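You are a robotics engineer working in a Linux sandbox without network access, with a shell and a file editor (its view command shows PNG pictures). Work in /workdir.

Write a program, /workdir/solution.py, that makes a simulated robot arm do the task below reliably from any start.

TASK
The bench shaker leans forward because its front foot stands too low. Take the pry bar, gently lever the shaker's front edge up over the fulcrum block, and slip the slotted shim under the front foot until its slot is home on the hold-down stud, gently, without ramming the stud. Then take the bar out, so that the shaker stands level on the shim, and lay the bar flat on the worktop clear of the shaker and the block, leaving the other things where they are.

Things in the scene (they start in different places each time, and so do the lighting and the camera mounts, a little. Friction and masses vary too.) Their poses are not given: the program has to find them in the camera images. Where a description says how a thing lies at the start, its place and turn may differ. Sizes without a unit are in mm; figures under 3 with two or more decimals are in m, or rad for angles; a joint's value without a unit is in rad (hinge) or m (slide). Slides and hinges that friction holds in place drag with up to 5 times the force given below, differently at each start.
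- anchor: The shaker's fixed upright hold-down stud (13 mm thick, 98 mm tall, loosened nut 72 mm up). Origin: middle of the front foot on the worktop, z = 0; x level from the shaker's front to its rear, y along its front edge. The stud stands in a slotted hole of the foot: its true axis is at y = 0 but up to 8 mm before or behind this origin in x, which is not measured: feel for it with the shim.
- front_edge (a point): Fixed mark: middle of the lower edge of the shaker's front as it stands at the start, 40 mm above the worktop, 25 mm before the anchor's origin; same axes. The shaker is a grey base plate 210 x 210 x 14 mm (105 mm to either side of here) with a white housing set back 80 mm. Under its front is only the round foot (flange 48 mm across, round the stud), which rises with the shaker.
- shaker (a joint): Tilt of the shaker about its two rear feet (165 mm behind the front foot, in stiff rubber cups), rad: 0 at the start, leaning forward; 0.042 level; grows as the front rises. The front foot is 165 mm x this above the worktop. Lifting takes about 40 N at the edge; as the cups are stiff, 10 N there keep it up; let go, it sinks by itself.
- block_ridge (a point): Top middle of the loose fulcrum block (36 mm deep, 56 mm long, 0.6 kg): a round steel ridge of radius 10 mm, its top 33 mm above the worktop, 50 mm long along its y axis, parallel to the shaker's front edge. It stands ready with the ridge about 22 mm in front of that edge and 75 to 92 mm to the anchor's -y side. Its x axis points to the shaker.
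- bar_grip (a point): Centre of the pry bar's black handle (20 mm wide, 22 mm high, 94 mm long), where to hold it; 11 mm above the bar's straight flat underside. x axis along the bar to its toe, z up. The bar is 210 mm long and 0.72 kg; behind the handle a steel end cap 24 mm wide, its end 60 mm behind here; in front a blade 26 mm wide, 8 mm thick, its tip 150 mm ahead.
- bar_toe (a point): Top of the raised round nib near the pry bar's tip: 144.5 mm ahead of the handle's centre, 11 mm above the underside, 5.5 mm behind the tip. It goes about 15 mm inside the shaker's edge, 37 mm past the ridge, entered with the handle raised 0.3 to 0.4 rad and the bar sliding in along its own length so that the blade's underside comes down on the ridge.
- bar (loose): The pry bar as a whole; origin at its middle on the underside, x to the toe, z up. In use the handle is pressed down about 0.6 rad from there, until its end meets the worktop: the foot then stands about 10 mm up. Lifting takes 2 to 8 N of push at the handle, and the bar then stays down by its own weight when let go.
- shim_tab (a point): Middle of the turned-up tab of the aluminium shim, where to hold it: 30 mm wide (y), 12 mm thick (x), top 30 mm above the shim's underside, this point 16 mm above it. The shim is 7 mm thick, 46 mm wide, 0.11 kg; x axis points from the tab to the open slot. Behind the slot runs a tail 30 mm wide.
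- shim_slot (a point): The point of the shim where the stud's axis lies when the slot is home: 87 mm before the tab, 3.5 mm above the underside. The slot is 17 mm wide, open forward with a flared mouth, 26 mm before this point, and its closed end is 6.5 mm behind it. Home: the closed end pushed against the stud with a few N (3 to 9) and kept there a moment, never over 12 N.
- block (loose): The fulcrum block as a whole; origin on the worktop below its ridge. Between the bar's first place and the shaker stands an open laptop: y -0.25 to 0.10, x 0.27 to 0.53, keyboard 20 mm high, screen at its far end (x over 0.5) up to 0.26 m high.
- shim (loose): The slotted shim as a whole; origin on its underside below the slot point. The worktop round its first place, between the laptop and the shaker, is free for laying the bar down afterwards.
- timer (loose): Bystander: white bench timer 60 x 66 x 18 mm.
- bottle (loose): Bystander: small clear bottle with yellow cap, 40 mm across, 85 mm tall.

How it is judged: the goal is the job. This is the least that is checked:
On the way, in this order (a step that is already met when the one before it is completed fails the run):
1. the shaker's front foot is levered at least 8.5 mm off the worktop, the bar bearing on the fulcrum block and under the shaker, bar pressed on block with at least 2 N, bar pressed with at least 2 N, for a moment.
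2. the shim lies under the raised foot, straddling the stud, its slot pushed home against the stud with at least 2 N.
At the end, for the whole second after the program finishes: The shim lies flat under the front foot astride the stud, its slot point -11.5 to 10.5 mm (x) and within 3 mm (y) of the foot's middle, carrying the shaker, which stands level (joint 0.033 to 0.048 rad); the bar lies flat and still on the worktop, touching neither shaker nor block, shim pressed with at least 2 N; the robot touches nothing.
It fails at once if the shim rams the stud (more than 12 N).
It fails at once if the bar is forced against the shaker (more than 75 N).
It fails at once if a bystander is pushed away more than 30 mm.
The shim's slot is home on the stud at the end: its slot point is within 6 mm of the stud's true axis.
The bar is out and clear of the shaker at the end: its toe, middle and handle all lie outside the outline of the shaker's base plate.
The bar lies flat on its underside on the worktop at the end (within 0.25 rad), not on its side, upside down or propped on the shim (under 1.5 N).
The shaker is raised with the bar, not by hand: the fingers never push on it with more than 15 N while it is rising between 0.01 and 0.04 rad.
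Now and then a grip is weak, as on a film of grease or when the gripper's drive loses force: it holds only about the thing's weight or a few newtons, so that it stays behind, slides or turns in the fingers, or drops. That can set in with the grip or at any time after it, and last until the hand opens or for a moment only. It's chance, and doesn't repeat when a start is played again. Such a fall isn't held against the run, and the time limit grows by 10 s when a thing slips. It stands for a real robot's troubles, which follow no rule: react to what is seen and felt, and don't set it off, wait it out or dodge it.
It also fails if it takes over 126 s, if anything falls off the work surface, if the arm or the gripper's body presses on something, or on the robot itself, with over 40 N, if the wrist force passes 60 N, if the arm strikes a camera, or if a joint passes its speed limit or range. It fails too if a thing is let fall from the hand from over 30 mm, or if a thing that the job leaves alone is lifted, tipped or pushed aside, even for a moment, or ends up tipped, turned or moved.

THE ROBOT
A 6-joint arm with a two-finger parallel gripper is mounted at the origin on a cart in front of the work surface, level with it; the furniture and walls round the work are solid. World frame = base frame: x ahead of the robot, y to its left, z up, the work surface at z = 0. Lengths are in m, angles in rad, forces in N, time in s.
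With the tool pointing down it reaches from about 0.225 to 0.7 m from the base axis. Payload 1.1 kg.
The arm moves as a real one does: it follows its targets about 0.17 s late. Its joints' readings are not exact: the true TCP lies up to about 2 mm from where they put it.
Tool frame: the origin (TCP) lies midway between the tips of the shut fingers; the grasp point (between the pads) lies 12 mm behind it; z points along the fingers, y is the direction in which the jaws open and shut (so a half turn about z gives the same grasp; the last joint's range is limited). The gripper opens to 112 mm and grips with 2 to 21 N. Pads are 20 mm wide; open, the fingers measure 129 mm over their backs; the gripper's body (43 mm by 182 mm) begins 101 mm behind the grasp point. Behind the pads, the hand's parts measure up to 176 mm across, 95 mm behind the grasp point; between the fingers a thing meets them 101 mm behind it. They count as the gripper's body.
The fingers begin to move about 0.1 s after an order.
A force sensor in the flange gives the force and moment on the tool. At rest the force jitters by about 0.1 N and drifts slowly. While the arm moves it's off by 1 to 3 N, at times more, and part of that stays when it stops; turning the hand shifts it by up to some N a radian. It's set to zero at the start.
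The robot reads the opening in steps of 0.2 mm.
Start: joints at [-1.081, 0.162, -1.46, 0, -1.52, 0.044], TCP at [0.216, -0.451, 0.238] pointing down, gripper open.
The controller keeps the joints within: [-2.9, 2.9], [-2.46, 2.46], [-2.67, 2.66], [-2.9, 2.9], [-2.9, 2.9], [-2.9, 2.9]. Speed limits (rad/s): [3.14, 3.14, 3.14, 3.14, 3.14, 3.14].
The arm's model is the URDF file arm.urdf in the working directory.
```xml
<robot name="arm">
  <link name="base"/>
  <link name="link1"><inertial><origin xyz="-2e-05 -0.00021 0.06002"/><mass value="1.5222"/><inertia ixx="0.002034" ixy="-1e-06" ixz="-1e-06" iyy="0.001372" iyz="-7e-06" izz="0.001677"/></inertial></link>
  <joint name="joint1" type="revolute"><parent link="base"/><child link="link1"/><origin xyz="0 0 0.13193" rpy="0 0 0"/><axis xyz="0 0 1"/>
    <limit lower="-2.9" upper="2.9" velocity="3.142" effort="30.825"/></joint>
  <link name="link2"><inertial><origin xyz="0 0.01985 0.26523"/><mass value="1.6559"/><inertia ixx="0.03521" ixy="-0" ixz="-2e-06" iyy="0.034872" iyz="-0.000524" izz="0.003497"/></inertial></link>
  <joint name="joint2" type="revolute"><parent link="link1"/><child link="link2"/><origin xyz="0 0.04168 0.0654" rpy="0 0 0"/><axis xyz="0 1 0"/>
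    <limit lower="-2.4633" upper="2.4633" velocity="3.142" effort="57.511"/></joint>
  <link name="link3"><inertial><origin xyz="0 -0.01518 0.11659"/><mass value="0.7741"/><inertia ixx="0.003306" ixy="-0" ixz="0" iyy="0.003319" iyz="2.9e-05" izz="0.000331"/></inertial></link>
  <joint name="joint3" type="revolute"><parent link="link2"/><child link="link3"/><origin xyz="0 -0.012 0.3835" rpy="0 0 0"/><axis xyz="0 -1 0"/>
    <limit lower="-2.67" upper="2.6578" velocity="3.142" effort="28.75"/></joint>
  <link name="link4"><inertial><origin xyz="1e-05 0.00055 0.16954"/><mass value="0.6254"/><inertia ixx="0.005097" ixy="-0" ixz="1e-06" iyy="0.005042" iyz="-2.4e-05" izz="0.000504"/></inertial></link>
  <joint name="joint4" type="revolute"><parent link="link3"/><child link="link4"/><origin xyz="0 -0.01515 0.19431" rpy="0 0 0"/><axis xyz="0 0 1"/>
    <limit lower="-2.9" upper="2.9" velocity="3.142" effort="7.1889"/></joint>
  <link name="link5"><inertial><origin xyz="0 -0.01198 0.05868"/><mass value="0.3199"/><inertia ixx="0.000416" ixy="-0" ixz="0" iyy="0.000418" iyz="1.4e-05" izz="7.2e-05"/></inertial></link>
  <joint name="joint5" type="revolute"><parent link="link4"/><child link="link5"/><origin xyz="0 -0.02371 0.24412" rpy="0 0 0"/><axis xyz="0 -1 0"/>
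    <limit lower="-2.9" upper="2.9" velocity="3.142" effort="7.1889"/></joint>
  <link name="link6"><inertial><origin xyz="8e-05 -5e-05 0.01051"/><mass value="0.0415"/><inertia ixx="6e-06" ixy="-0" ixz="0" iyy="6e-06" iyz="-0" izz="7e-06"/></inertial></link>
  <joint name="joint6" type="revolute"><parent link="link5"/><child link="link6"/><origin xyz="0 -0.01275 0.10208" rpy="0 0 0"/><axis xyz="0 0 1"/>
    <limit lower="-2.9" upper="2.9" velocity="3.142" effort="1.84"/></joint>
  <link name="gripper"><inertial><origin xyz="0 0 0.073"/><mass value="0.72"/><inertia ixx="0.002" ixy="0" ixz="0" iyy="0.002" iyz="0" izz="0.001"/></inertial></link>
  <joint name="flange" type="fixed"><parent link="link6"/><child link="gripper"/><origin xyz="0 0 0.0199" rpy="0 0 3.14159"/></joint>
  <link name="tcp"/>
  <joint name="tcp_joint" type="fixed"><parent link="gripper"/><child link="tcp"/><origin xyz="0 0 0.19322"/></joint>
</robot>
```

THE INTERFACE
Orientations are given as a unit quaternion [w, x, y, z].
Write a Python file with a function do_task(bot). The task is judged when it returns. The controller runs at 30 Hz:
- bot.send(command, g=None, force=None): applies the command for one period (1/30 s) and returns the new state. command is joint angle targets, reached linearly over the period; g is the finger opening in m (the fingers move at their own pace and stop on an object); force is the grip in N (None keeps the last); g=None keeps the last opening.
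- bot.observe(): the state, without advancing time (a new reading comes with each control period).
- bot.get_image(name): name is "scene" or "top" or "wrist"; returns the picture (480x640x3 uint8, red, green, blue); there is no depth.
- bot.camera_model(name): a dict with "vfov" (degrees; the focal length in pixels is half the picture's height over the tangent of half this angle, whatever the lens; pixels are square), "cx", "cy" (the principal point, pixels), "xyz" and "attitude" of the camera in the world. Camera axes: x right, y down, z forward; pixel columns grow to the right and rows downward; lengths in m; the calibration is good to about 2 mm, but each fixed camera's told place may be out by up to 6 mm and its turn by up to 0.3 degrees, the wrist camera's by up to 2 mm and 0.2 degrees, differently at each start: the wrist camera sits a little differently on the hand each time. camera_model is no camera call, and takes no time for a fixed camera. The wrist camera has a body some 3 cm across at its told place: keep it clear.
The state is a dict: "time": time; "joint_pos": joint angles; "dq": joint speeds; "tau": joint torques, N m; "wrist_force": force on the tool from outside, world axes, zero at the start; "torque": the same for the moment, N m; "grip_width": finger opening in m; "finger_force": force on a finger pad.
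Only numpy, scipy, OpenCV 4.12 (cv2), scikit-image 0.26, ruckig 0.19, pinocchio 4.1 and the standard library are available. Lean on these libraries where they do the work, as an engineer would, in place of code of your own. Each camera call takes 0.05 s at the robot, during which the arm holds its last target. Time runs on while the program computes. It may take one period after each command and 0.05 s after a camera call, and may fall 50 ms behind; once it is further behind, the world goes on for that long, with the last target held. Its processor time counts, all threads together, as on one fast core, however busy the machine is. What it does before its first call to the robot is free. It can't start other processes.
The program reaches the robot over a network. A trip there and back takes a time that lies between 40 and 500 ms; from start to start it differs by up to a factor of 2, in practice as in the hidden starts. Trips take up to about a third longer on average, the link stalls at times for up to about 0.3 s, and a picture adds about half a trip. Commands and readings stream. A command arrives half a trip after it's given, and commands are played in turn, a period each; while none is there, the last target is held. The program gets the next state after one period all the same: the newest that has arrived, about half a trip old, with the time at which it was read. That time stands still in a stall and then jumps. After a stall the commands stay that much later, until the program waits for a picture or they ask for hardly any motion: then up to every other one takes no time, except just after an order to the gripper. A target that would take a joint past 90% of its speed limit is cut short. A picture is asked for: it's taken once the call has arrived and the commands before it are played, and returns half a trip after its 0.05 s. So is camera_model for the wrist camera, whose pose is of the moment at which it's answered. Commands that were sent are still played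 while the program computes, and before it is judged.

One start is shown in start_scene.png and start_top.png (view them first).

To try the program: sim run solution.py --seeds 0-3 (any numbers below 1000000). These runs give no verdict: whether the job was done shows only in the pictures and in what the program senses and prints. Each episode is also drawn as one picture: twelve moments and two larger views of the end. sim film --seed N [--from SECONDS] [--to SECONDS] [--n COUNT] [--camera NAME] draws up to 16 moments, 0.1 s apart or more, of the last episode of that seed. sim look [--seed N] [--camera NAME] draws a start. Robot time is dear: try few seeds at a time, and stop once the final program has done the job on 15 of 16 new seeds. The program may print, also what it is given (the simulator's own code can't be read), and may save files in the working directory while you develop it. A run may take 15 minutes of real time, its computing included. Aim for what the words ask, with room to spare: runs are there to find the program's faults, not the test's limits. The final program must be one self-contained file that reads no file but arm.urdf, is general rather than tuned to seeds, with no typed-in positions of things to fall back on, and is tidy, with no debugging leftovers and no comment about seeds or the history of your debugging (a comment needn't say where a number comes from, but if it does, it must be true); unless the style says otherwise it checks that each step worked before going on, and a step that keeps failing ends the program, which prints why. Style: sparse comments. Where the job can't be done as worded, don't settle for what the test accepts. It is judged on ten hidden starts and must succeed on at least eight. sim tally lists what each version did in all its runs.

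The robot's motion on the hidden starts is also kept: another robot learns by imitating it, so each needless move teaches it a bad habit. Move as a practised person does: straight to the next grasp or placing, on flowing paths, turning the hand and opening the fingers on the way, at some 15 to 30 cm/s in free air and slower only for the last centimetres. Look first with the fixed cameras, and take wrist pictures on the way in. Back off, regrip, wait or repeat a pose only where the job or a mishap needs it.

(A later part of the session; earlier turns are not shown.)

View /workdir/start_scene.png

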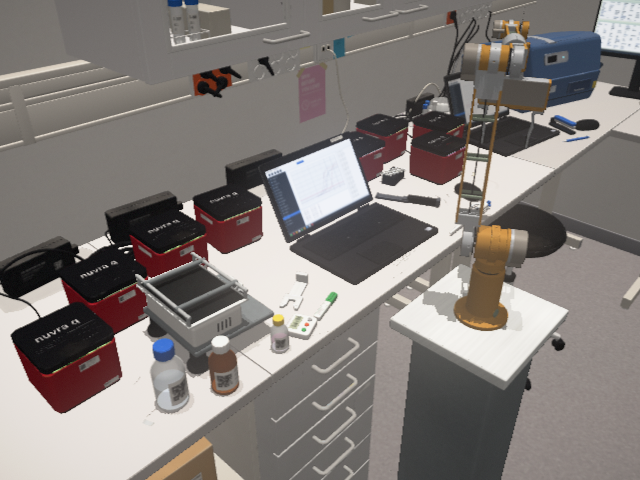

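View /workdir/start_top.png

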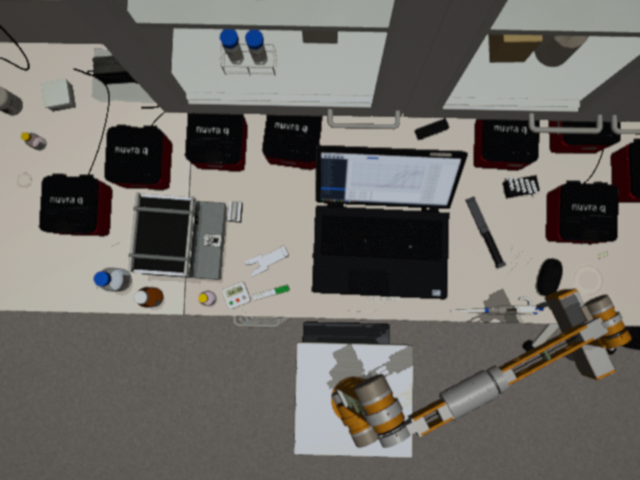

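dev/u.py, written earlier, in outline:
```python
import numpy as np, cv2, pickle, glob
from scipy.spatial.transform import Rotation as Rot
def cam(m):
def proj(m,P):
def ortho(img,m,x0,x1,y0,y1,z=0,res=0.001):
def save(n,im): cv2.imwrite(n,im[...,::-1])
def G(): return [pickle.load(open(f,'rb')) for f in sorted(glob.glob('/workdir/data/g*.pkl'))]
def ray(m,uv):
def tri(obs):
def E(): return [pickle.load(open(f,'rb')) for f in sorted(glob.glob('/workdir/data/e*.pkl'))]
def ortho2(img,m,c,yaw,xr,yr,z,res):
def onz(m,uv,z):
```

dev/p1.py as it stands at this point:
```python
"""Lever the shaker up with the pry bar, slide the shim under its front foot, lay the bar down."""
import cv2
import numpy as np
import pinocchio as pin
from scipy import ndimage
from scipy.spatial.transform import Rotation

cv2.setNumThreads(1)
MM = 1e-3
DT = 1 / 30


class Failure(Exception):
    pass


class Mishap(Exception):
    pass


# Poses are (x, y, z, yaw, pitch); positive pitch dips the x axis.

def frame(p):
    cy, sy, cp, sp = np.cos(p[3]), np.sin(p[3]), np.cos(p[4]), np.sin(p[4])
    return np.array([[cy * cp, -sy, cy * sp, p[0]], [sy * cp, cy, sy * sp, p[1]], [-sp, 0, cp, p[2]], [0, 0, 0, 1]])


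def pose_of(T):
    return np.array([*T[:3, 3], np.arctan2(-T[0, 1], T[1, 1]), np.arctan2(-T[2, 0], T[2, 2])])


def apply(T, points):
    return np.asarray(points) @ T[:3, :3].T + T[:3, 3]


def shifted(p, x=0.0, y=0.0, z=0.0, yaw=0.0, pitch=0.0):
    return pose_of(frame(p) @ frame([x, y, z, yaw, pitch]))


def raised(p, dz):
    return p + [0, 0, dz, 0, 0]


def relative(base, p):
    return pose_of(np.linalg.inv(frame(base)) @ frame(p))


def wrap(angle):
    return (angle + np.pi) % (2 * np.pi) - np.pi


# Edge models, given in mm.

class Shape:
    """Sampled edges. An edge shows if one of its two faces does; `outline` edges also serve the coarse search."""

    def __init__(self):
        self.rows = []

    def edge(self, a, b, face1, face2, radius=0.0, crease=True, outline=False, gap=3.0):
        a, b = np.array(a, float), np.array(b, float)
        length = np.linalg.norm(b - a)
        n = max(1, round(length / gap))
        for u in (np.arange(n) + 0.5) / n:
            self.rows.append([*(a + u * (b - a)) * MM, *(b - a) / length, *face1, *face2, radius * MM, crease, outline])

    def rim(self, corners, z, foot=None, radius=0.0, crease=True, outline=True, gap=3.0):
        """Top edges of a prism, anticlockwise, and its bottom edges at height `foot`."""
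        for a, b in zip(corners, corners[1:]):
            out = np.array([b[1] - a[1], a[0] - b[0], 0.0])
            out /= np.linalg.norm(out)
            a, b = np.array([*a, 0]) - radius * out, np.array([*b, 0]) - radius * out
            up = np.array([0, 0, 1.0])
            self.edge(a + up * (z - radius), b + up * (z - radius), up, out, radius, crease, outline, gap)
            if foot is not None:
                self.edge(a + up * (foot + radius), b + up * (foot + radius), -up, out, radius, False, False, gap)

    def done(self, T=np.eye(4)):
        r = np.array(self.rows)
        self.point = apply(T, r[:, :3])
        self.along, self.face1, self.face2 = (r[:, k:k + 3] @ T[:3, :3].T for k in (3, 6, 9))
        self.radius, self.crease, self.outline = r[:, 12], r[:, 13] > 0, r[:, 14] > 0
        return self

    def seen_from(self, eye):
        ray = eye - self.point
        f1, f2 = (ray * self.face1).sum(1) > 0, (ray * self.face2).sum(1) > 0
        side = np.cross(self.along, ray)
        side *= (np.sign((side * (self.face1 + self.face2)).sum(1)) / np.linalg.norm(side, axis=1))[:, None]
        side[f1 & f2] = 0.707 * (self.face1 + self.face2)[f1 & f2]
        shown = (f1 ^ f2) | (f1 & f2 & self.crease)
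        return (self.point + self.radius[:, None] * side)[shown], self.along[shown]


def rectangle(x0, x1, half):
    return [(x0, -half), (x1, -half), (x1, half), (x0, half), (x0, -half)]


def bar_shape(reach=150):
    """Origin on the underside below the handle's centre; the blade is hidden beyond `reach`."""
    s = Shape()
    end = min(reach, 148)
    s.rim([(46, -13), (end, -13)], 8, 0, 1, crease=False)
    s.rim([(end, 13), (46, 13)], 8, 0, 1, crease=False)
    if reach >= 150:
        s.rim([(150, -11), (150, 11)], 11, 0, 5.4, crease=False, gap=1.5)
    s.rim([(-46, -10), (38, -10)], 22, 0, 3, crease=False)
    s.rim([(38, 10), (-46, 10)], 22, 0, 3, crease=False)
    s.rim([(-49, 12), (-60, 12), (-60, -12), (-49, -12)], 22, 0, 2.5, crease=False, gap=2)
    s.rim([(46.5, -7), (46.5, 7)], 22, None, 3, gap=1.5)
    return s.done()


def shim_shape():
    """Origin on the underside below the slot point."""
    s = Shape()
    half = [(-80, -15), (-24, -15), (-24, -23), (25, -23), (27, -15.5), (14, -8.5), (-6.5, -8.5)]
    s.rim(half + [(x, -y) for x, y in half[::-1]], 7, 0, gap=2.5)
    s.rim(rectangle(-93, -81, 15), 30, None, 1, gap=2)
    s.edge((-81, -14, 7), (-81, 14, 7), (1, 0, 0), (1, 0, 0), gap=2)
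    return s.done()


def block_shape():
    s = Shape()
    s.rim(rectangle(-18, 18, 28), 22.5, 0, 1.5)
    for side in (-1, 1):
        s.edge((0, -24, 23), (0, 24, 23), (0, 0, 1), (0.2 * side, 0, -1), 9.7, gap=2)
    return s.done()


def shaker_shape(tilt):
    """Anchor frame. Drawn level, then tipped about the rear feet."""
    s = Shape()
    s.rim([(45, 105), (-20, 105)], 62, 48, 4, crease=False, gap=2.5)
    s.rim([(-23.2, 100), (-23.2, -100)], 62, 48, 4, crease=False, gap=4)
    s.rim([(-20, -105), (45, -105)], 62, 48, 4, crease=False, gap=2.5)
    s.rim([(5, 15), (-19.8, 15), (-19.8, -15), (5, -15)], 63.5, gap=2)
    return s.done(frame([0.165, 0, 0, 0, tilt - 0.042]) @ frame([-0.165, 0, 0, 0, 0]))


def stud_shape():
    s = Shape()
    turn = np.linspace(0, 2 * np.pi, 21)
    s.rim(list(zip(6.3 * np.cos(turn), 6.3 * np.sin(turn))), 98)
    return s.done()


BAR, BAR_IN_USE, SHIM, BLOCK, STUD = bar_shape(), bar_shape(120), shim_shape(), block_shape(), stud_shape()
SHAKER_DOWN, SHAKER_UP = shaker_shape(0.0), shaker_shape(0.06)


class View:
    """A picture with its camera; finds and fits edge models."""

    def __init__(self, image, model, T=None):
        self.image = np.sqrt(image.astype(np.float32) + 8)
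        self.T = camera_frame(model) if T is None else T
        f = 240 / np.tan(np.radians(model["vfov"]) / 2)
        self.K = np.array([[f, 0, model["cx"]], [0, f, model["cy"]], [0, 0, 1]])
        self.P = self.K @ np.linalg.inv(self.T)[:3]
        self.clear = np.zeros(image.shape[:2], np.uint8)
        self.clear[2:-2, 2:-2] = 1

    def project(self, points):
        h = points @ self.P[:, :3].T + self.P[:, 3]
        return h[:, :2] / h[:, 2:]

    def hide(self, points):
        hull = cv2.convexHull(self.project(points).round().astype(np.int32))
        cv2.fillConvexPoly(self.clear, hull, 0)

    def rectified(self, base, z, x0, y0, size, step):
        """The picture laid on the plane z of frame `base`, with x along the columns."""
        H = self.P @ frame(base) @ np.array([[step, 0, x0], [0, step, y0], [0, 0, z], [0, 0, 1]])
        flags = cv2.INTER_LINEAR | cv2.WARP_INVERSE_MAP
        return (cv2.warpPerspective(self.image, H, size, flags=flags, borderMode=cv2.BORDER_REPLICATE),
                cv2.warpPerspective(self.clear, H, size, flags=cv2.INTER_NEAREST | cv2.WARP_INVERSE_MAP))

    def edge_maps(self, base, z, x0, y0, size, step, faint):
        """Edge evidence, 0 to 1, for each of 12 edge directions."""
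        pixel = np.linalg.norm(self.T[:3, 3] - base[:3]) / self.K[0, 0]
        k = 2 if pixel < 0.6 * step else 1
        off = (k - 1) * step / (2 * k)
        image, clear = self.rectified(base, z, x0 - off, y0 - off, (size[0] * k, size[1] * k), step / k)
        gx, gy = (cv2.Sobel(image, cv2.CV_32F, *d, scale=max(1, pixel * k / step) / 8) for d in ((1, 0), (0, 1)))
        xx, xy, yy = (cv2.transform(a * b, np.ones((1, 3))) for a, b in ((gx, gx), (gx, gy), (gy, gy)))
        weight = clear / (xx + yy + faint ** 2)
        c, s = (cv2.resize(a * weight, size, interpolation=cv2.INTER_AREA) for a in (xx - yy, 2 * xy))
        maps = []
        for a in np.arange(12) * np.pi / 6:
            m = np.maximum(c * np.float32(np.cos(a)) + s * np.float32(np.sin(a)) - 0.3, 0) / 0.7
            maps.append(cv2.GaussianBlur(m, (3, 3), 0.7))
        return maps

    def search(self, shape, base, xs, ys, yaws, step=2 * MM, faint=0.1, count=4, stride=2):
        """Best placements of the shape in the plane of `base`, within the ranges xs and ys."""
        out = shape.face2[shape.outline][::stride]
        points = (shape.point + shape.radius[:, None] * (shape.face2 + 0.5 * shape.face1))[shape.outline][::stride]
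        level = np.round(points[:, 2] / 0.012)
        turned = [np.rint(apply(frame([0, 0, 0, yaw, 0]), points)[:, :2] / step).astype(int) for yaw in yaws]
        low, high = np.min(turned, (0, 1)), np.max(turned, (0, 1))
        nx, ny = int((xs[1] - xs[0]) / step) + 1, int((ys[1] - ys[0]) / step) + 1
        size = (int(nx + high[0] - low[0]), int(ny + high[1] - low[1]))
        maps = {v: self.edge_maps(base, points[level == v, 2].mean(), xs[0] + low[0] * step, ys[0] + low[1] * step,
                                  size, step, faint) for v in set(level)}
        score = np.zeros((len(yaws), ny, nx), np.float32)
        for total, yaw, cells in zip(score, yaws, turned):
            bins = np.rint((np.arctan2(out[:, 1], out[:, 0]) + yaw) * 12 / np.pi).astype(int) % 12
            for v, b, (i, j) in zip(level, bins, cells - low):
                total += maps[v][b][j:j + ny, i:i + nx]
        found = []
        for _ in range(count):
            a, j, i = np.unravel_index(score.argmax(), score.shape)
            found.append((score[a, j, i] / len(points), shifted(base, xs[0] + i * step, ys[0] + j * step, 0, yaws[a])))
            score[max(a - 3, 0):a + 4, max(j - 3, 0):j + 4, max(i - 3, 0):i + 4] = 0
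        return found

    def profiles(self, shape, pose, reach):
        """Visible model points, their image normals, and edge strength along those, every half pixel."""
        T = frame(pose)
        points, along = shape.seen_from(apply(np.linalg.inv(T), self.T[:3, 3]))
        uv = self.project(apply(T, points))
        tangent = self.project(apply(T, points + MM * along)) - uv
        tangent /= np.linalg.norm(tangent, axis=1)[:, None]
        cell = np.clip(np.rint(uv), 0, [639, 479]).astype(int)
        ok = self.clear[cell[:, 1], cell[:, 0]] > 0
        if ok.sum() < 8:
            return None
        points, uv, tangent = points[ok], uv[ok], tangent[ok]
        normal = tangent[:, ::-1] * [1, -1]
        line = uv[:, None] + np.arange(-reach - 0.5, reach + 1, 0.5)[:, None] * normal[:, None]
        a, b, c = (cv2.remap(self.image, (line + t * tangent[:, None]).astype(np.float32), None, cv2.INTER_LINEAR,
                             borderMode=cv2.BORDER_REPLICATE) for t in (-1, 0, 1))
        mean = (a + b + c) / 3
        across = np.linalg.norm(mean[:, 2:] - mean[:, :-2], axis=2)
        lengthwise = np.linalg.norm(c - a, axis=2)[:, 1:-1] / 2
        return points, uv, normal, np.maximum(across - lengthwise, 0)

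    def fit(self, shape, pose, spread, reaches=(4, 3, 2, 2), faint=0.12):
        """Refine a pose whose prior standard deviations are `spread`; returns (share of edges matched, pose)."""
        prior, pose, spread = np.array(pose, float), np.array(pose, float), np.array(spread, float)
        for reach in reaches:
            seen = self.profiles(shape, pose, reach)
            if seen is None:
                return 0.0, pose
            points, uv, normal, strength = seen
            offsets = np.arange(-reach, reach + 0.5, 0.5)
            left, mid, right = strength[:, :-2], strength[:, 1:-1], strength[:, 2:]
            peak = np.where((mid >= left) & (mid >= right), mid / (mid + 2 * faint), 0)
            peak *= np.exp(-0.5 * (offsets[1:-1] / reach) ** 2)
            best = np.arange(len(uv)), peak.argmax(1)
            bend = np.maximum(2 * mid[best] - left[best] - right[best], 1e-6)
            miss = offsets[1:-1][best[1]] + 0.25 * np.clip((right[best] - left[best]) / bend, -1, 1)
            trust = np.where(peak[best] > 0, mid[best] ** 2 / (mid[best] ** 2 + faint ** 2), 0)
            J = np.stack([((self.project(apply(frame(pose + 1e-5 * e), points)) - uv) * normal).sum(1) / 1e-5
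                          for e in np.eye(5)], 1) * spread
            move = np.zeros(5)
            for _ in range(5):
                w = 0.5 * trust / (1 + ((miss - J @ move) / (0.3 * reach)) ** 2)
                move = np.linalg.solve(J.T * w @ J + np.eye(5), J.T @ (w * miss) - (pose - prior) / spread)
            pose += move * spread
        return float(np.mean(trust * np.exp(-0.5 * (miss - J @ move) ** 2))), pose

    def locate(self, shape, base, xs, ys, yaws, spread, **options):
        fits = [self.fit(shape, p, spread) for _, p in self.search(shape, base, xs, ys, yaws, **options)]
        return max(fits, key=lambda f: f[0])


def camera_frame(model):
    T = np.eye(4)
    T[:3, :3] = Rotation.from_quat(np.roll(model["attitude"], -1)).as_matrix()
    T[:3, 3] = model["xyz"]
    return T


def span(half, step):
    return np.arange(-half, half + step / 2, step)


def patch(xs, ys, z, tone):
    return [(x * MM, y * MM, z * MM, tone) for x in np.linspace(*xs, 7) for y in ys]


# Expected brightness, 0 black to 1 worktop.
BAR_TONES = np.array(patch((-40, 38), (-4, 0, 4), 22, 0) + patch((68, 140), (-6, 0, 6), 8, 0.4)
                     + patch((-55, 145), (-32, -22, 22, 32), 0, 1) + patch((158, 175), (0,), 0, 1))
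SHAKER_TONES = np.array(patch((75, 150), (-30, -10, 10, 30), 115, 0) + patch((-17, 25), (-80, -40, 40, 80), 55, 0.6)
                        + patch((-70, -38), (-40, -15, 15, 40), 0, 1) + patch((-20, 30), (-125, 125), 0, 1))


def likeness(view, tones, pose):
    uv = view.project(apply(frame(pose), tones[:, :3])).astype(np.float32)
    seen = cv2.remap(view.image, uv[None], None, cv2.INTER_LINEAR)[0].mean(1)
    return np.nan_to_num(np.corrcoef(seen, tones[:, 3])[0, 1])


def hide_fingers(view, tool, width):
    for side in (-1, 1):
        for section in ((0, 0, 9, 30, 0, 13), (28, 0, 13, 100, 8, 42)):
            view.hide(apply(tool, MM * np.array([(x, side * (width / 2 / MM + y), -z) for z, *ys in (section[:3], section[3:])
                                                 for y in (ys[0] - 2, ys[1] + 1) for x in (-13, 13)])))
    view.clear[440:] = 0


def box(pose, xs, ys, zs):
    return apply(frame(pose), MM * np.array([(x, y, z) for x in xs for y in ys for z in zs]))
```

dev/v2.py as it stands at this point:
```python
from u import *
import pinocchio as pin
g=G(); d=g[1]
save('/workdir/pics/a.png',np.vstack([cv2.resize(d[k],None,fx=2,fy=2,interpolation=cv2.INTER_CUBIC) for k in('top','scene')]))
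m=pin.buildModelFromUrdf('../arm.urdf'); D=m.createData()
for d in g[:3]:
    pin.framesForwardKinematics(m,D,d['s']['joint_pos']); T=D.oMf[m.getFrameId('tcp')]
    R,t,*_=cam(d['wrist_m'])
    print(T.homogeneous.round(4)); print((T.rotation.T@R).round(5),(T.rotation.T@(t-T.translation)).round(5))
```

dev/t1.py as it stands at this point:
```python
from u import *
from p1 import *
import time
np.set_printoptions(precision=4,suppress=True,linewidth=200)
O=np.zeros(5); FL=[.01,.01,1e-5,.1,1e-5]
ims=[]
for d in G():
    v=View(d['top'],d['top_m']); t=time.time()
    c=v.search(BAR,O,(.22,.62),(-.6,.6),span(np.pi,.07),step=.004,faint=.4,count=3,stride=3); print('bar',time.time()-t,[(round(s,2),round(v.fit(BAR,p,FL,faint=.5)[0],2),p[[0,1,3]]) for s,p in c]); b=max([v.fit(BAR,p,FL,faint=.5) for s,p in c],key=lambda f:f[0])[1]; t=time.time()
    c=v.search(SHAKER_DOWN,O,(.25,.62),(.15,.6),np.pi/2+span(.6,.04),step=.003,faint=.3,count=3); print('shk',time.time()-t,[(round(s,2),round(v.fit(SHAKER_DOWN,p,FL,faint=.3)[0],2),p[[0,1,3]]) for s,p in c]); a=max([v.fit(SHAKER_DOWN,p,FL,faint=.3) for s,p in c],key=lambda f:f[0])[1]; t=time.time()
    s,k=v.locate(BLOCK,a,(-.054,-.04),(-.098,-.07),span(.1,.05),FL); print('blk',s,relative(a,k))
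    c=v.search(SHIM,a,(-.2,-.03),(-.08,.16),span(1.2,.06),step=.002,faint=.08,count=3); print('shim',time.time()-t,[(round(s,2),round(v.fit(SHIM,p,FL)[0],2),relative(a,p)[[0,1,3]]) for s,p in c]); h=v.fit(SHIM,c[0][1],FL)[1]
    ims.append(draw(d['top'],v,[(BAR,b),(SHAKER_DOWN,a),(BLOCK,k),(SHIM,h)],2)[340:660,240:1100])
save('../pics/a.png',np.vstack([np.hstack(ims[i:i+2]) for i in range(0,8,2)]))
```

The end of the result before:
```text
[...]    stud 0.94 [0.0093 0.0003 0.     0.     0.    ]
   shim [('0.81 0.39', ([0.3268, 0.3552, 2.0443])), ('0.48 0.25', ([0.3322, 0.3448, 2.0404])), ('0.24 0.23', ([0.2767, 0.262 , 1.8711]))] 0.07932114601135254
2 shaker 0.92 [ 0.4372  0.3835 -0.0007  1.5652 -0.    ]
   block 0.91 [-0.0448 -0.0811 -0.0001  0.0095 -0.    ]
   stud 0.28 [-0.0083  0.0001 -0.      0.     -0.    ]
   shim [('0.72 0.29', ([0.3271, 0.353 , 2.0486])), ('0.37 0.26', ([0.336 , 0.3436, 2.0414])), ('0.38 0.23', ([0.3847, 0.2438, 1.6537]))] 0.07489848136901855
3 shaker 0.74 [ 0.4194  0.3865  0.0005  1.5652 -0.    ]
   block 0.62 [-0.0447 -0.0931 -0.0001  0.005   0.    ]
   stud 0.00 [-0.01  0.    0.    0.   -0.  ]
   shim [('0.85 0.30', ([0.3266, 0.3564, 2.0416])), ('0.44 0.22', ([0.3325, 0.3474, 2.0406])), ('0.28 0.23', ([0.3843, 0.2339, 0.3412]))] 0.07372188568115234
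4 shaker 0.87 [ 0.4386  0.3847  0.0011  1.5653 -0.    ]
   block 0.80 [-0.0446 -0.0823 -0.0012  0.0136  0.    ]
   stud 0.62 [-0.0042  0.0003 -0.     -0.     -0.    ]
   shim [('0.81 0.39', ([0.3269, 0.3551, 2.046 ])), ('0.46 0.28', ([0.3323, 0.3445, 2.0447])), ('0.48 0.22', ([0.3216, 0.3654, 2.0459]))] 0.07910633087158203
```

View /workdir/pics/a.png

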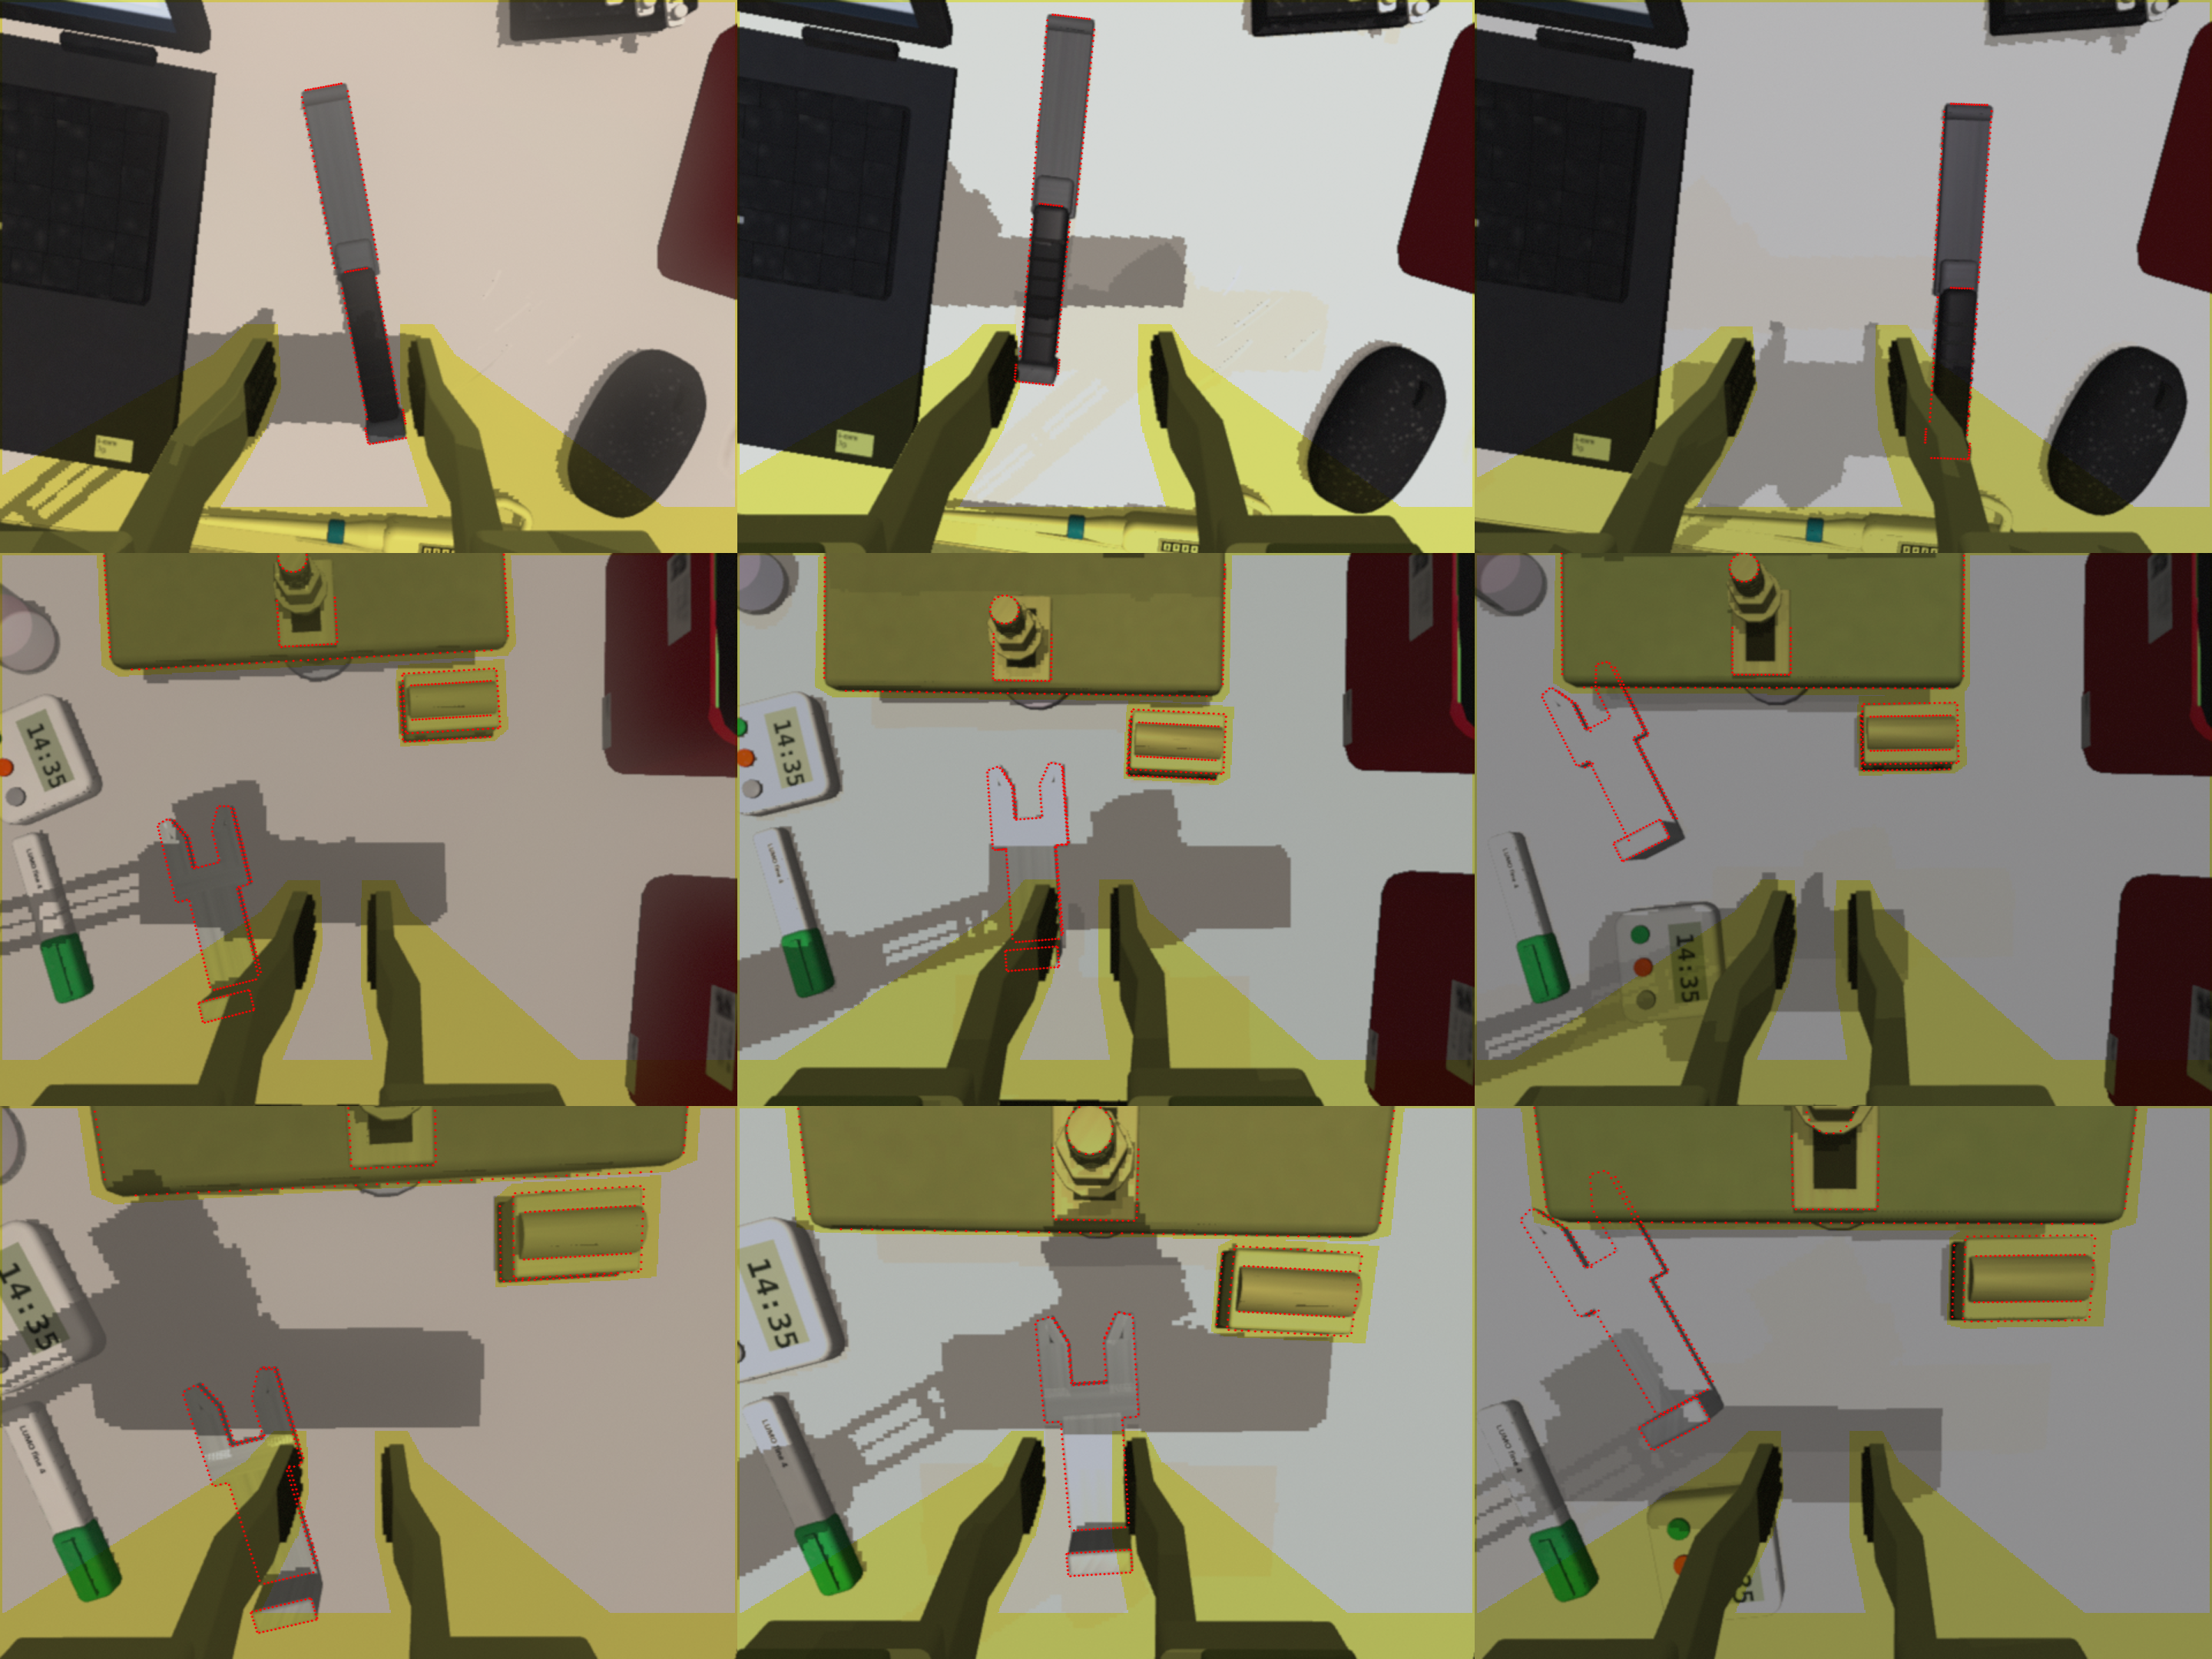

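```bash
cd /workdir/dev; python3 - <<'E'
s=open('p1.py').read()
a=s.index('def hide_fingers'); b=s.index('def box(')
s=s[:a]+s[b:]
open('p1.py','w').write(s)
E
cat > p2.py <<'E'


class Arm:
    """Hand poses have x towards the camera side and z up the fingers."""

    FLIP = np.diag([1.0, -1, -1, 1])

    def __init__(self, bot):
        self.model = pin.buildModelFromUrdf("arm.urdf")
        self.data = self.model.createData()
        self.tcp = self.model.getFrameId("tcp")
        self.bot = bot
        self.lens = bot.camera_model("wrist")
        self.log = [bot.observe()]
        self.q = np.array(self.state["joint_pos"])
        self.mount = np.linalg.inv(self.forward(self.q)) @ camera_frame(self.lens)
        self.pose = self.measured()

    @property
    def state(self):
        return self.log[-1]

    def forward(self, q):
        pin.framesForwardKinematics(self.model, self.data, q)
        return self.data.oMf[self.tcp].homogeneous @ self.FLIP

    def measured(self):
        return pose_of(self.forward(np.array(self.state["joint_pos"])))

    def mean(self, key, count=5):
        return np.mean([s[key] for s in self.log[-count:]], 0)

    def step(self, pose, **gripper):
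        goal, q = frame(pose), self.q.copy()
        for _ in range(10):
            T = self.forward(q)
            error = np.r_[goal[:3, 3] - T[:3, 3], pin.log3(goal[:3, :3] @ T[:3, :3].T)]
            if np.abs(error).max() < 1e-6:
                break
            J = pin.computeFrameJacobian(self.model, self.data, q, self.tcp, pin.LOCAL_WORLD_ALIGNED)
            q += np.linalg.solve(J.T @ J + 1e-6 * np.eye(6), J.T @ error)
        if np.abs(error).max() > MM or np.any(np.abs(q) > self.model.upperPositionLimit - 0.03):
            raise Failure("a pose is out of the arm's reach")
        self.q, self.pose = q, np.array(pose)
        self.log.append(self.bot.send(q, **gripper))

    def hold(self, seconds, **gripper):
        for _ in range(round(seconds / DT)):
            self.step(self.pose, **gripper)

    def path(self, legs, blend):
        """Straight (pose, speed) legs, their corners and ends rounded over `blend` seconds."""
        poses, times = [self.pose], [0.0]
        for pose, speed in legs:
            move = pose - poses[-1]
            move[3] = wrap(move[3])
            times.append(times[-1] + max(np.linalg.norm(move[:3]), 0.2 * np.linalg.norm(move[3:]), 1e-6) / speed)
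            poses.append(poses[-1] + move)
        window = np.hanning(round(blend / DT) + 2)[1:-1]
        ticks = np.arange(2 - len(window), np.ceil(times[-1] / DT) + len(window)) * DT
        return np.stack([np.convolve(np.interp(ticks, times, column), window / window.sum(), "valid")
                         for column in np.transpose(poses)], 1)

    def move(self, legs, until=None, blend=0.5, **gripper):
        """Follow the legs; returns True if `until` cut the motion short."""
        path = self.path(legs, blend)
        for k, pose in enumerate(path):
            self.step(pose, **gripper)
            if until and until():
                brake = k + np.cumsum(np.linspace(0.8, 0, 5))
                if k and np.linalg.norm((pose - path[k - 1])[:3]) > 0.05 * DT:
                    for u in brake:
                        self.step(np.array([np.interp(u, np.arange(len(path)), c) for c in path.T]))
                return True
        return False

    def grip(self, width, force):
        """Shut the fingers; returns whether they stopped on something `width` wide."""
        self.hold(0.3, g=0.0, force=force)
        for _ in range(45):
            widths = [s["grip_width"] for s in self.log[-4:]]
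            if self.state["time"] > self.log[-4]["time"] and np.ptp(widths) < 0.3 * MM and widths[-1] < width + 4 * MM:
                break
            self.hold(DT)
        return abs(self.state["grip_width"] - width) < 4 * MM

    def release(self, opening):
        self.hold(0.2, g=opening)
        for _ in range(30):
            if self.state["grip_width"] > opening - 12 * MM:
                break
            self.hold(DT)

    def look(self):
        self.hold(0.2)
        image = self.bot.get_image("wrist")
        self.log.append(self.bot.observe())
        view = View(image, self.lens, self.forward(np.array(self.state["joint_pos"])) @ self.mount)
        view.hand = self.measured()
        half = self.state["grip_width"] / 2 / MM
        for side in (-1, 1):
            view.hide(box(view.hand, (-12, 12), (side * (half - 2), side * (half + 11)), (-1, 35)))
            view.hide(box(view.hand, (-14, 14), (side * half, side * (half + 15)), (30, 100)))
        view.clear[440:] = 0
        return view
E
cat > p3.py <<'E'

FAST, BRISK, SLOW = 0.25, 0.12, 0.04
LEAN = 0.25
BAR_HOLD = np.array([0.022, 0, 0.0055, 0, -LEAN])
SHIM_HOLD = np.array([-0.084, 0, 0.007, 0, -LEAN])
FLAT = [0.01, 0.01, 1e-5, 0.1, 1e-5]
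STANDING = [0.01, 0.01, 0.003, 0.1, 1e-5]
HELD = [0.004, 0.003, 0.002, 0.02, 0.05]

def on_ridge(block, pitch, past, gap=0.0):
    return shifted(shifted(block, z=0.023, pitch=pitch), past - 0.1445, 0, 0.010 + gap)

def do_task(bot):
    np.set_printoptions(precision=4,suppress=True,linewidth=200)
    top = View(bot.get_image("top"), bot.camera_model("top"))
    arm = Arm(bot)
    O=np.zeros(5); r=[]
    for sh,to,args,kw in((BAR,BAR_TONES,((.22,.62),(-.6,.6),span(np.pi,.07)),dict(step=.004,faint=.4,stride=3)),(SHAKER_DOWN,SHAKER_TONES,((.25,.62),(.15,.6),np.pi/2+span(.6,.04)),dict(step=.003,faint=.3))):
        c=[top.fit(sh,p,FLAT,(2,2),faint=.4) for s,p in top.search(sh,O,*args,count=12,**kw)]
        r.append(max(c,key=lambda f:f[0]+likeness(top,to,f[1]))[1])
    bar,anchor=r
    mark=lambda n:(MARKS.append((n,arm.state['time'])),print(n,'%.1f'%arm.state['time'],arm.mean('wrist_force'),arm.mean('torque'),arm.state['grip_width'],arm.state['finger_force']))
    arm.move([(shifted(bar,0.01,0,0.09,0,-LEAN),FAST)],g=0.05)
    v=arm.look(); s,bar=v.locate(BAR,bar,(-.025,.025),(-.025,.025),span(.09,.03),STANDING); print(s,bar); mark('look0')
    g=shifted(bar,*BAR_HOLD); g[2]=BAR_HOLD[2]
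    arm.move([(raised(g,.03),.18),(g,.06)]); mark('down')
    print(arm.grip(.02,21)); mark('gripped')
    hold=relative(bar,arm.measured()); print(hold)
    H=lambda p:shifted(p,*hold)
    look=shifted(anchor,-.195,-.04,.075,0,-.1)
    mid=np.array([.37,-.08,.05,(bar[3]+look[3])/2,0])
    arm.move([(H(raised(bar,.01)),SLOW)]); arm.hold(.6); mark('lifted')
    a=raised(bar,.05); a[0]=min(a[0],.38)
    arm.move([(H(a),BRISK),(H(mid),FAST),(H(look),FAST)])
    v=arm.look(); mark('look1')
    e=pose_of(frame(v.hand)@np.linalg.inv(frame(hold)))
    s,b=v.fit(BAR,e,HELD,(8,6,4,3,2)); print('held',s,relative(e,b)); SHOW(v,BAR,b)
    hold=relative(b,v.hand)
    v.hide(box(b,(-60,153),(-15,15),(0,12)))
    s,anchor=v.locate(SHAKER_DOWN,anchor,(-.025,.025),(-.025,.025),span(.06,.015),STANDING); print('anchor',s,anchor); SHOW(v,SHAKER_DOWN,anchor)
    s,block=v.locate(BLOCK,anchor,(-.054,-.04),(-.098,-.07),span(.1,.05),[.01,.01,.0005,.1,1e-5]); print('block',s,relative(anchor,block)); SHOW(v,BLOCK,block)
    R=lambda *a:H(on_ridge(block,*a))
    arm.move([(R(.3,-.012,.022),BRISK),(R(.4,0,.004),.07),(R(.4,.014,.0),SLOW),(R(.4,.033,.0),SLOW)],blend=.35); mark('in')
    arm.move([(R(t,.033+.01*(.4-t)),.08 if t>.16 else .04 if t>-.17 else .015) for t in np.linspace(.4,-.22,32)],blend=.35); arm.hold(.5); mark('pressed')
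    arm.release(.05); mark('rel')
    arm.move([(raised(arm.pose,.05),BRISK),(shifted(anchor,-.115,.02,.115,0,-.3),FAST)],g=.056)
    v=arm.look(); mark('look2')
    s,up=v.locate(SHAKER_UP,anchor,(-.006,.006),(-.006,.006),span(.015,.015),STANDING); print('up',s,relative(anchor,up)); SHOW(v,SHAKER_UP,up)
    s,k=v.locate(STUD,up,(-.01,.01),(0,0),[0],[.01,.001,.0005,1e-5,1e-5],step=.001,stride=1); print('stud',s,relative(up,k)); SHOW(v,STUD,k); stud=relative(up,k)[0]
    e=on_ridge(block,-.2,.039); s,bar=v.fit(BAR_IN_USE,e,[.004,.003,.002,.02,.02],(8,6,4,3,2)); print('bar',s,relative(e,bar)); SHOW(v,BAR_IN_USE,bar)
    v.hide(box(up,(-27,190),(-107,107),(50,66)));v.hide(box(block,(-20,20),(-30,30),(0,30)));v.hide(box(bar,(-62,150),(-15,15),(0,24)))
    s,shim=v.locate(SHIM,up,(-.2,-.02),(-.06,.16),span(1.2,.04),[.01,.01,.001,.1,1e-5],faint=.08,count=5); print('shim',s,relative(up,shim)); SHOW(v,SHIM,shim)
    g=shifted(shim,*SHIM_HOLD); g[2]=SHIM_HOLD[2]
    arm.move([(raised(g,.045),.18),(g,.07)]); mark('down')
    print(arm.grip(.03,21)); mark('gripped')
    hold=relative(shim,arm.measured()); print(hold)
    arm.move([(H(raised(shim,.004)),SLOW),(H(shifted(up,-.062,0,.004)),BRISK)],blend=.4)
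    v=arm.look(); mark('look3')
    e=pose_of(frame(v.hand)@np.linalg.inv(frame(hold)))
    s,b=v.fit(SHIM,e,HELD,(8,6,4,3,2)); print('held',s,relative(e,b)); SHOW(v,SHIM,b)
    hold[[0,1,3]]=relative(b,v.hand)[[0,1,3]]
    S=lambda x:H(shifted(up,x,0,.001))
    arm.move([(S(-.054),.03),(S(stud-.005),.025)],blend=.3); arm.hold(.5); mark('near')
    ax=frame(up)[:3,0]; f0=arm.mean('wrist_force')
    print(arm.move([(S(stud+.008),.002)],until=lambda:(f0-arm.mean('wrist_force',2))@ax>3,blend=.2)); mark('touch'); arm.hold(1.0); mark('home')
    print(relative(up,pose_of(frame(arm.measured())@np.linalg.inv(frame(hold)))))
    arm.release(.056)
    g=shifted(bar,*BAR_HOLD)
    arm.move([(raised(arm.pose,.065),BRISK),(raised(g,.055),FAST),(g,.07)],g=.05); mark('down')
    print(arm.grip(.02,21)); mark('gripped')
    hold=relative(bar,arm.measured())
    out=shifted(block,-.11,0,.05,-.0,0); lay=np.array([.49,.24,0,.25,0])
    arm.move([(R(t,.033+.01*(.4-t)),.05) for t in np.linspace(-.18,.3,16)]+[(R(.3,.005,.002),.06),(R(.3,-.03,.012),.1),(H(raised(lay,.03)),.2),(H(raised(lay,-.001)),.05)],blend=.35); arm.hold(.3); mark('laid')
    arm.release(.05); arm.move([(raised(arm.pose,.08),BRISK)]); arm.look()
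E
cat > dbg.py <<'E'


import pickle, os, sys, traceback
MARKS=[]; SHOWN=[]; VIEWS=[]
def SHOW(v,s,p): SHOWN.append((VIEWS.index(v),[k for k,x in globals().items() if x is s][0],p))
_vi=View.__init__
def _init(self,image,model,T=None):
    _vi(self,image,model,T); self.raw=image; self.model=model; VIEWS.append(self)
View.__init__=_init
class Spy:
    def __init__(s,b): s.b=b; s.log=[]; s.g=None; s.f=None
    def __getattr__(s,k): return getattr(s.b,k)
    def send(s,q,g=None,force=None):
        st=s.b.send(q,g=g,force=force); s.log.append((np.array(q),st)); return st
_do=do_task
def do_task(bot):
    spy=Spy(bot)
    try: _do(spy)
    except Exception: traceback.print_exc(file=sys.stdout)
    n='data/r%d.pkl'%os.getpid(); print(n)
    pickle.dump(dict(log=spy.log,marks=MARKS,shown=SHOWN,views=[(v.raw,v.model,v.T,v.clear,getattr(v,'hand',None)) for v in VIEWS]),open(n,'wb'))
E
cat > show.py <<'E'
from u import *
import p1,sys
from p1 import *
M=pin.buildModelFromUrdf('../arm.urdf'); D=M.createData(); F=M.getFrameId('tcp')
def fk(q):
    pin.framesForwardKinematics(M,D,q); return pose_of(D.oMf[F].homogeneous@np.diag([1,-1,-1,1.]))
def load(n): return pickle.load(open('../data/r%s.pkl'%n,'rb'))
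def views(d):
    r=[]
    for im,m,T,c,h in d['views']:
        v=View(im,m,T); v.clear=c.copy(); v.raw=im; v.hand=h; r.append(v)
    return r
def table(d,t0,t1,k=1):
    np.set_printoptions(precision=2,suppress=True,linewidth=200,floatmode='fixed')
    for q,s in [x for x in d['log'] if t0<=x[1]['time']<=t1][::k]:
        c,m=fk(q),fk(s['joint_pos']); print('%.2f'%s['time'],m*1e3,(c-m)[:3]*1e3,s['wrist_force'],s['torque'],'%.1f %.1f'%(s['grip_width']*1e3,s['finger_force']))
def plot(d,name):
    t=np.array([s['time'] for q,s in d['log']]); W=1900; rows=[]
    m=np.array([fk(s['joint_pos']) for q,s in d['log']])
    sp=np.r_[0,np.linalg.norm(np.diff([fk(q)[:3] for q,s in d['log']],axis=0),axis=1)*30]
    for Y,lim in(([s['wrist_force'] for q,s in d['log']],(-20,25,5)),([s['torque'] for q,s in d['log']],(-2,2,.5)),([[s['grip_width']*1e3,s['finger_force'],v*100] for (q,s),v in zip(d['log'],sp)],(0,60,10))):
        im=np.full((380,W,3),255,np.uint8); fy=lambda y:380-(y-lim[0])/(lim[1]-lim[0])*380; fx=lambda x:x/t[-1]*(W-1)
        for y in np.arange(*lim): cv2.line(im,(0,int(fy(y))),(W,int(fy(y))),(220,)*3); cv2.putText(im,'%g'%y,(0,int(fy(y))),0,.4,(0,0,0))
        for x in range(0,int(t[-1])+1,2): cv2.line(im,(int(fx(x)),0),(int(fx(x)),380),(235,)*3); cv2.putText(im,'%d'%x,(int(fx(x)),375),0,.4,(0,0,0))
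        for i,(n,x) in enumerate(d['marks']): cv2.line(im,(int(fx(x)),0),(int(fx(x)),380),(150,)*3); cv2.putText(im,n,(int(fx(x)),12+12*(i%3)),0,.4,(0,0,0))
        for y,c in zip(np.transpose(Y),((255,0,0),(0,160,0),(0,0,255))): cv2.polylines(im,[np.int32(np.c_[fx(t),fy(y)])],False,c)
        rows.append(im)
    save(name,np.vstack(rows))
if __name__=='__main__':
    d=load(sys.argv[1]); ims=[]
    for i,v in enumerate(views(d)):
        v.clear[:]=1; ims.append(draw(v.raw,v,[(getattr(p1,n),p) for j,n,p in d['shown'] if j==i and hasattr(p1,n)],1))
    while len(ims)%3: ims.append(ims[0]*0)
    save('../pics/a.png',np.vstack([np.hstack(ims[i:i+3]) for i in range(0,len(ims),3)])); plot(d,'../pics/b.png')
E
cat p1.py p2.py p3.py dbg.py > try.py; cd ..; sim run dev/try.py --seeds 1
```

```text
seed 1: ran (42.65 s, 0.18 s of it while the program computed)
  peaks (forces smoothed over 0.04 s; joint_speed as a share of its limit): {'wrist_N': 11.77, 'joint_speed': 0.43}
  printed:
    0.9301664123818555 [ 0.3789 -0.3643  0.0004  0.3296  0.    ]
    look0 2.9 [0.3149 5.1058 1.1003] [-0.0232  0.0999  0.0991] 0.050095 0.0
    down 4.2 [0.2602 5.2766 0.9123] [-0.0424  0.1126  0.0921] 0.050095 0.0
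    True
    gripped 5.0 [-0.6557  6.6538  3.4666] [0.2619 0.1804 0.1761] 0.019805 20.97862958908081
    [ 0.0224  0.001   0.0051 -0.0017 -0.2499]
    lifted 6.3 [ 0.1009  5.8447 -6.1656] [-0.1478  0.3867  0.0969] 0.019805 20.965765714645386
    look1 10.2 [-2.7178  6.9922 -5.2595] [-0.4629 -0.0485  0.0839] 0.019805 20.96566379070282
    held 0.922806293523352 [-0.0003  0.0004 -0.0013  0.0017 -0.0045]
    anchor 0.9289491634774064 [ 0.449   0.3998 -0.0011  1.6231 -0.    ]
    block 0.6135846851599261 [-0.0444 -0.0779 -0.0002  0.0223  0.    ]
    in 12.3 [-3.5829  8.4142 -6.9456] [0.4908 0.0535 0.0859] 0.019805 20.967091619968414
    pressed 16.1 [-6.4721  4.8137  9.0618] [0.0893 0.5158 0.4691] 0.019805 21.017402708530426
    rel 16.7 [-3.8525  5.9092  1.3878] [-0.2433 -0.029   0.0845] 0.045901 0.0
    look2 18.6 [-3.6951  7.0007  1.5044] [-0.1424  0.0081  0.0941] 0.05592 0.0
    up 0.8713368234308423 [-0.0015  0.0003 -0.003  -0.0026 -0.    ]
    stud 0.821440007074002 [ 0.0011  0.0001  0.     -0.      0.    ]
    bar 0.8672965656992053 [ 0.0017 -0.0071 -0.0017  0.0428  0.0084]
    shim 0.8836159553047528 [-0.1273  0.076   0.0006  0.1918  0.    ]
    down 20.5 [-3.4827  6.6206  0.7904] [-0.1118 -0.0339  0.0719] 0.05592 0.0
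    True
    gripped 21.2 [-4.1868  6.408   1.3178] [-0.1033 -0.0327  0.082 ] 0.029824 20.995300859212875
    [-0.084  -0.0002  0.0106  0.0003 -0.25  ]
    look3 23.1 [-3.2012  6.8115  0.3642] [-0.2114 -0.0421  0.0838] 0.029824 20.9939543902874
    held 0.8741097419565951 [ 0.0018 -0.0003  0.0033  0.0049  0.0108]
    near 26.1 [-3.0117  4.2756 -0.4423] [-0.6755 -0.1502  0.0788] 0.029824 21.000632420182228
    True
    touch 28.8 [-3.1776  1.4042 -1.4605] [-1.2164 -0.1877  0.0929] 0.029824 21.006128042936325
    home 29.8 [-3.554   0.2787 -0.6024] [-1.4396 -0.0997  0.1671] 0.029824 21.010354086756706
    [ 0.0001  0.0001  0.0007 -0.0004  0.0008]
    down 32.5 [-3.9805  6.3231  1.4703] [-0.2172 -0.0428  0.083 ] 0.050095 0.0
    True
    gripped 33.2 [-6.056   4.1818 12.6362] [-0.1454 -0.4922  0.5847] 0.020271 20.802230536937714
    laid 38.9 [ 0.7059  4.9039 -5.9582] [-0.1058  0.4039  0.0939] 0.019805 20.995806455612183
    data/r1363.pkl
seed 1 drawn, picture: /workdir/pics/film_12_1.png
1 run
```

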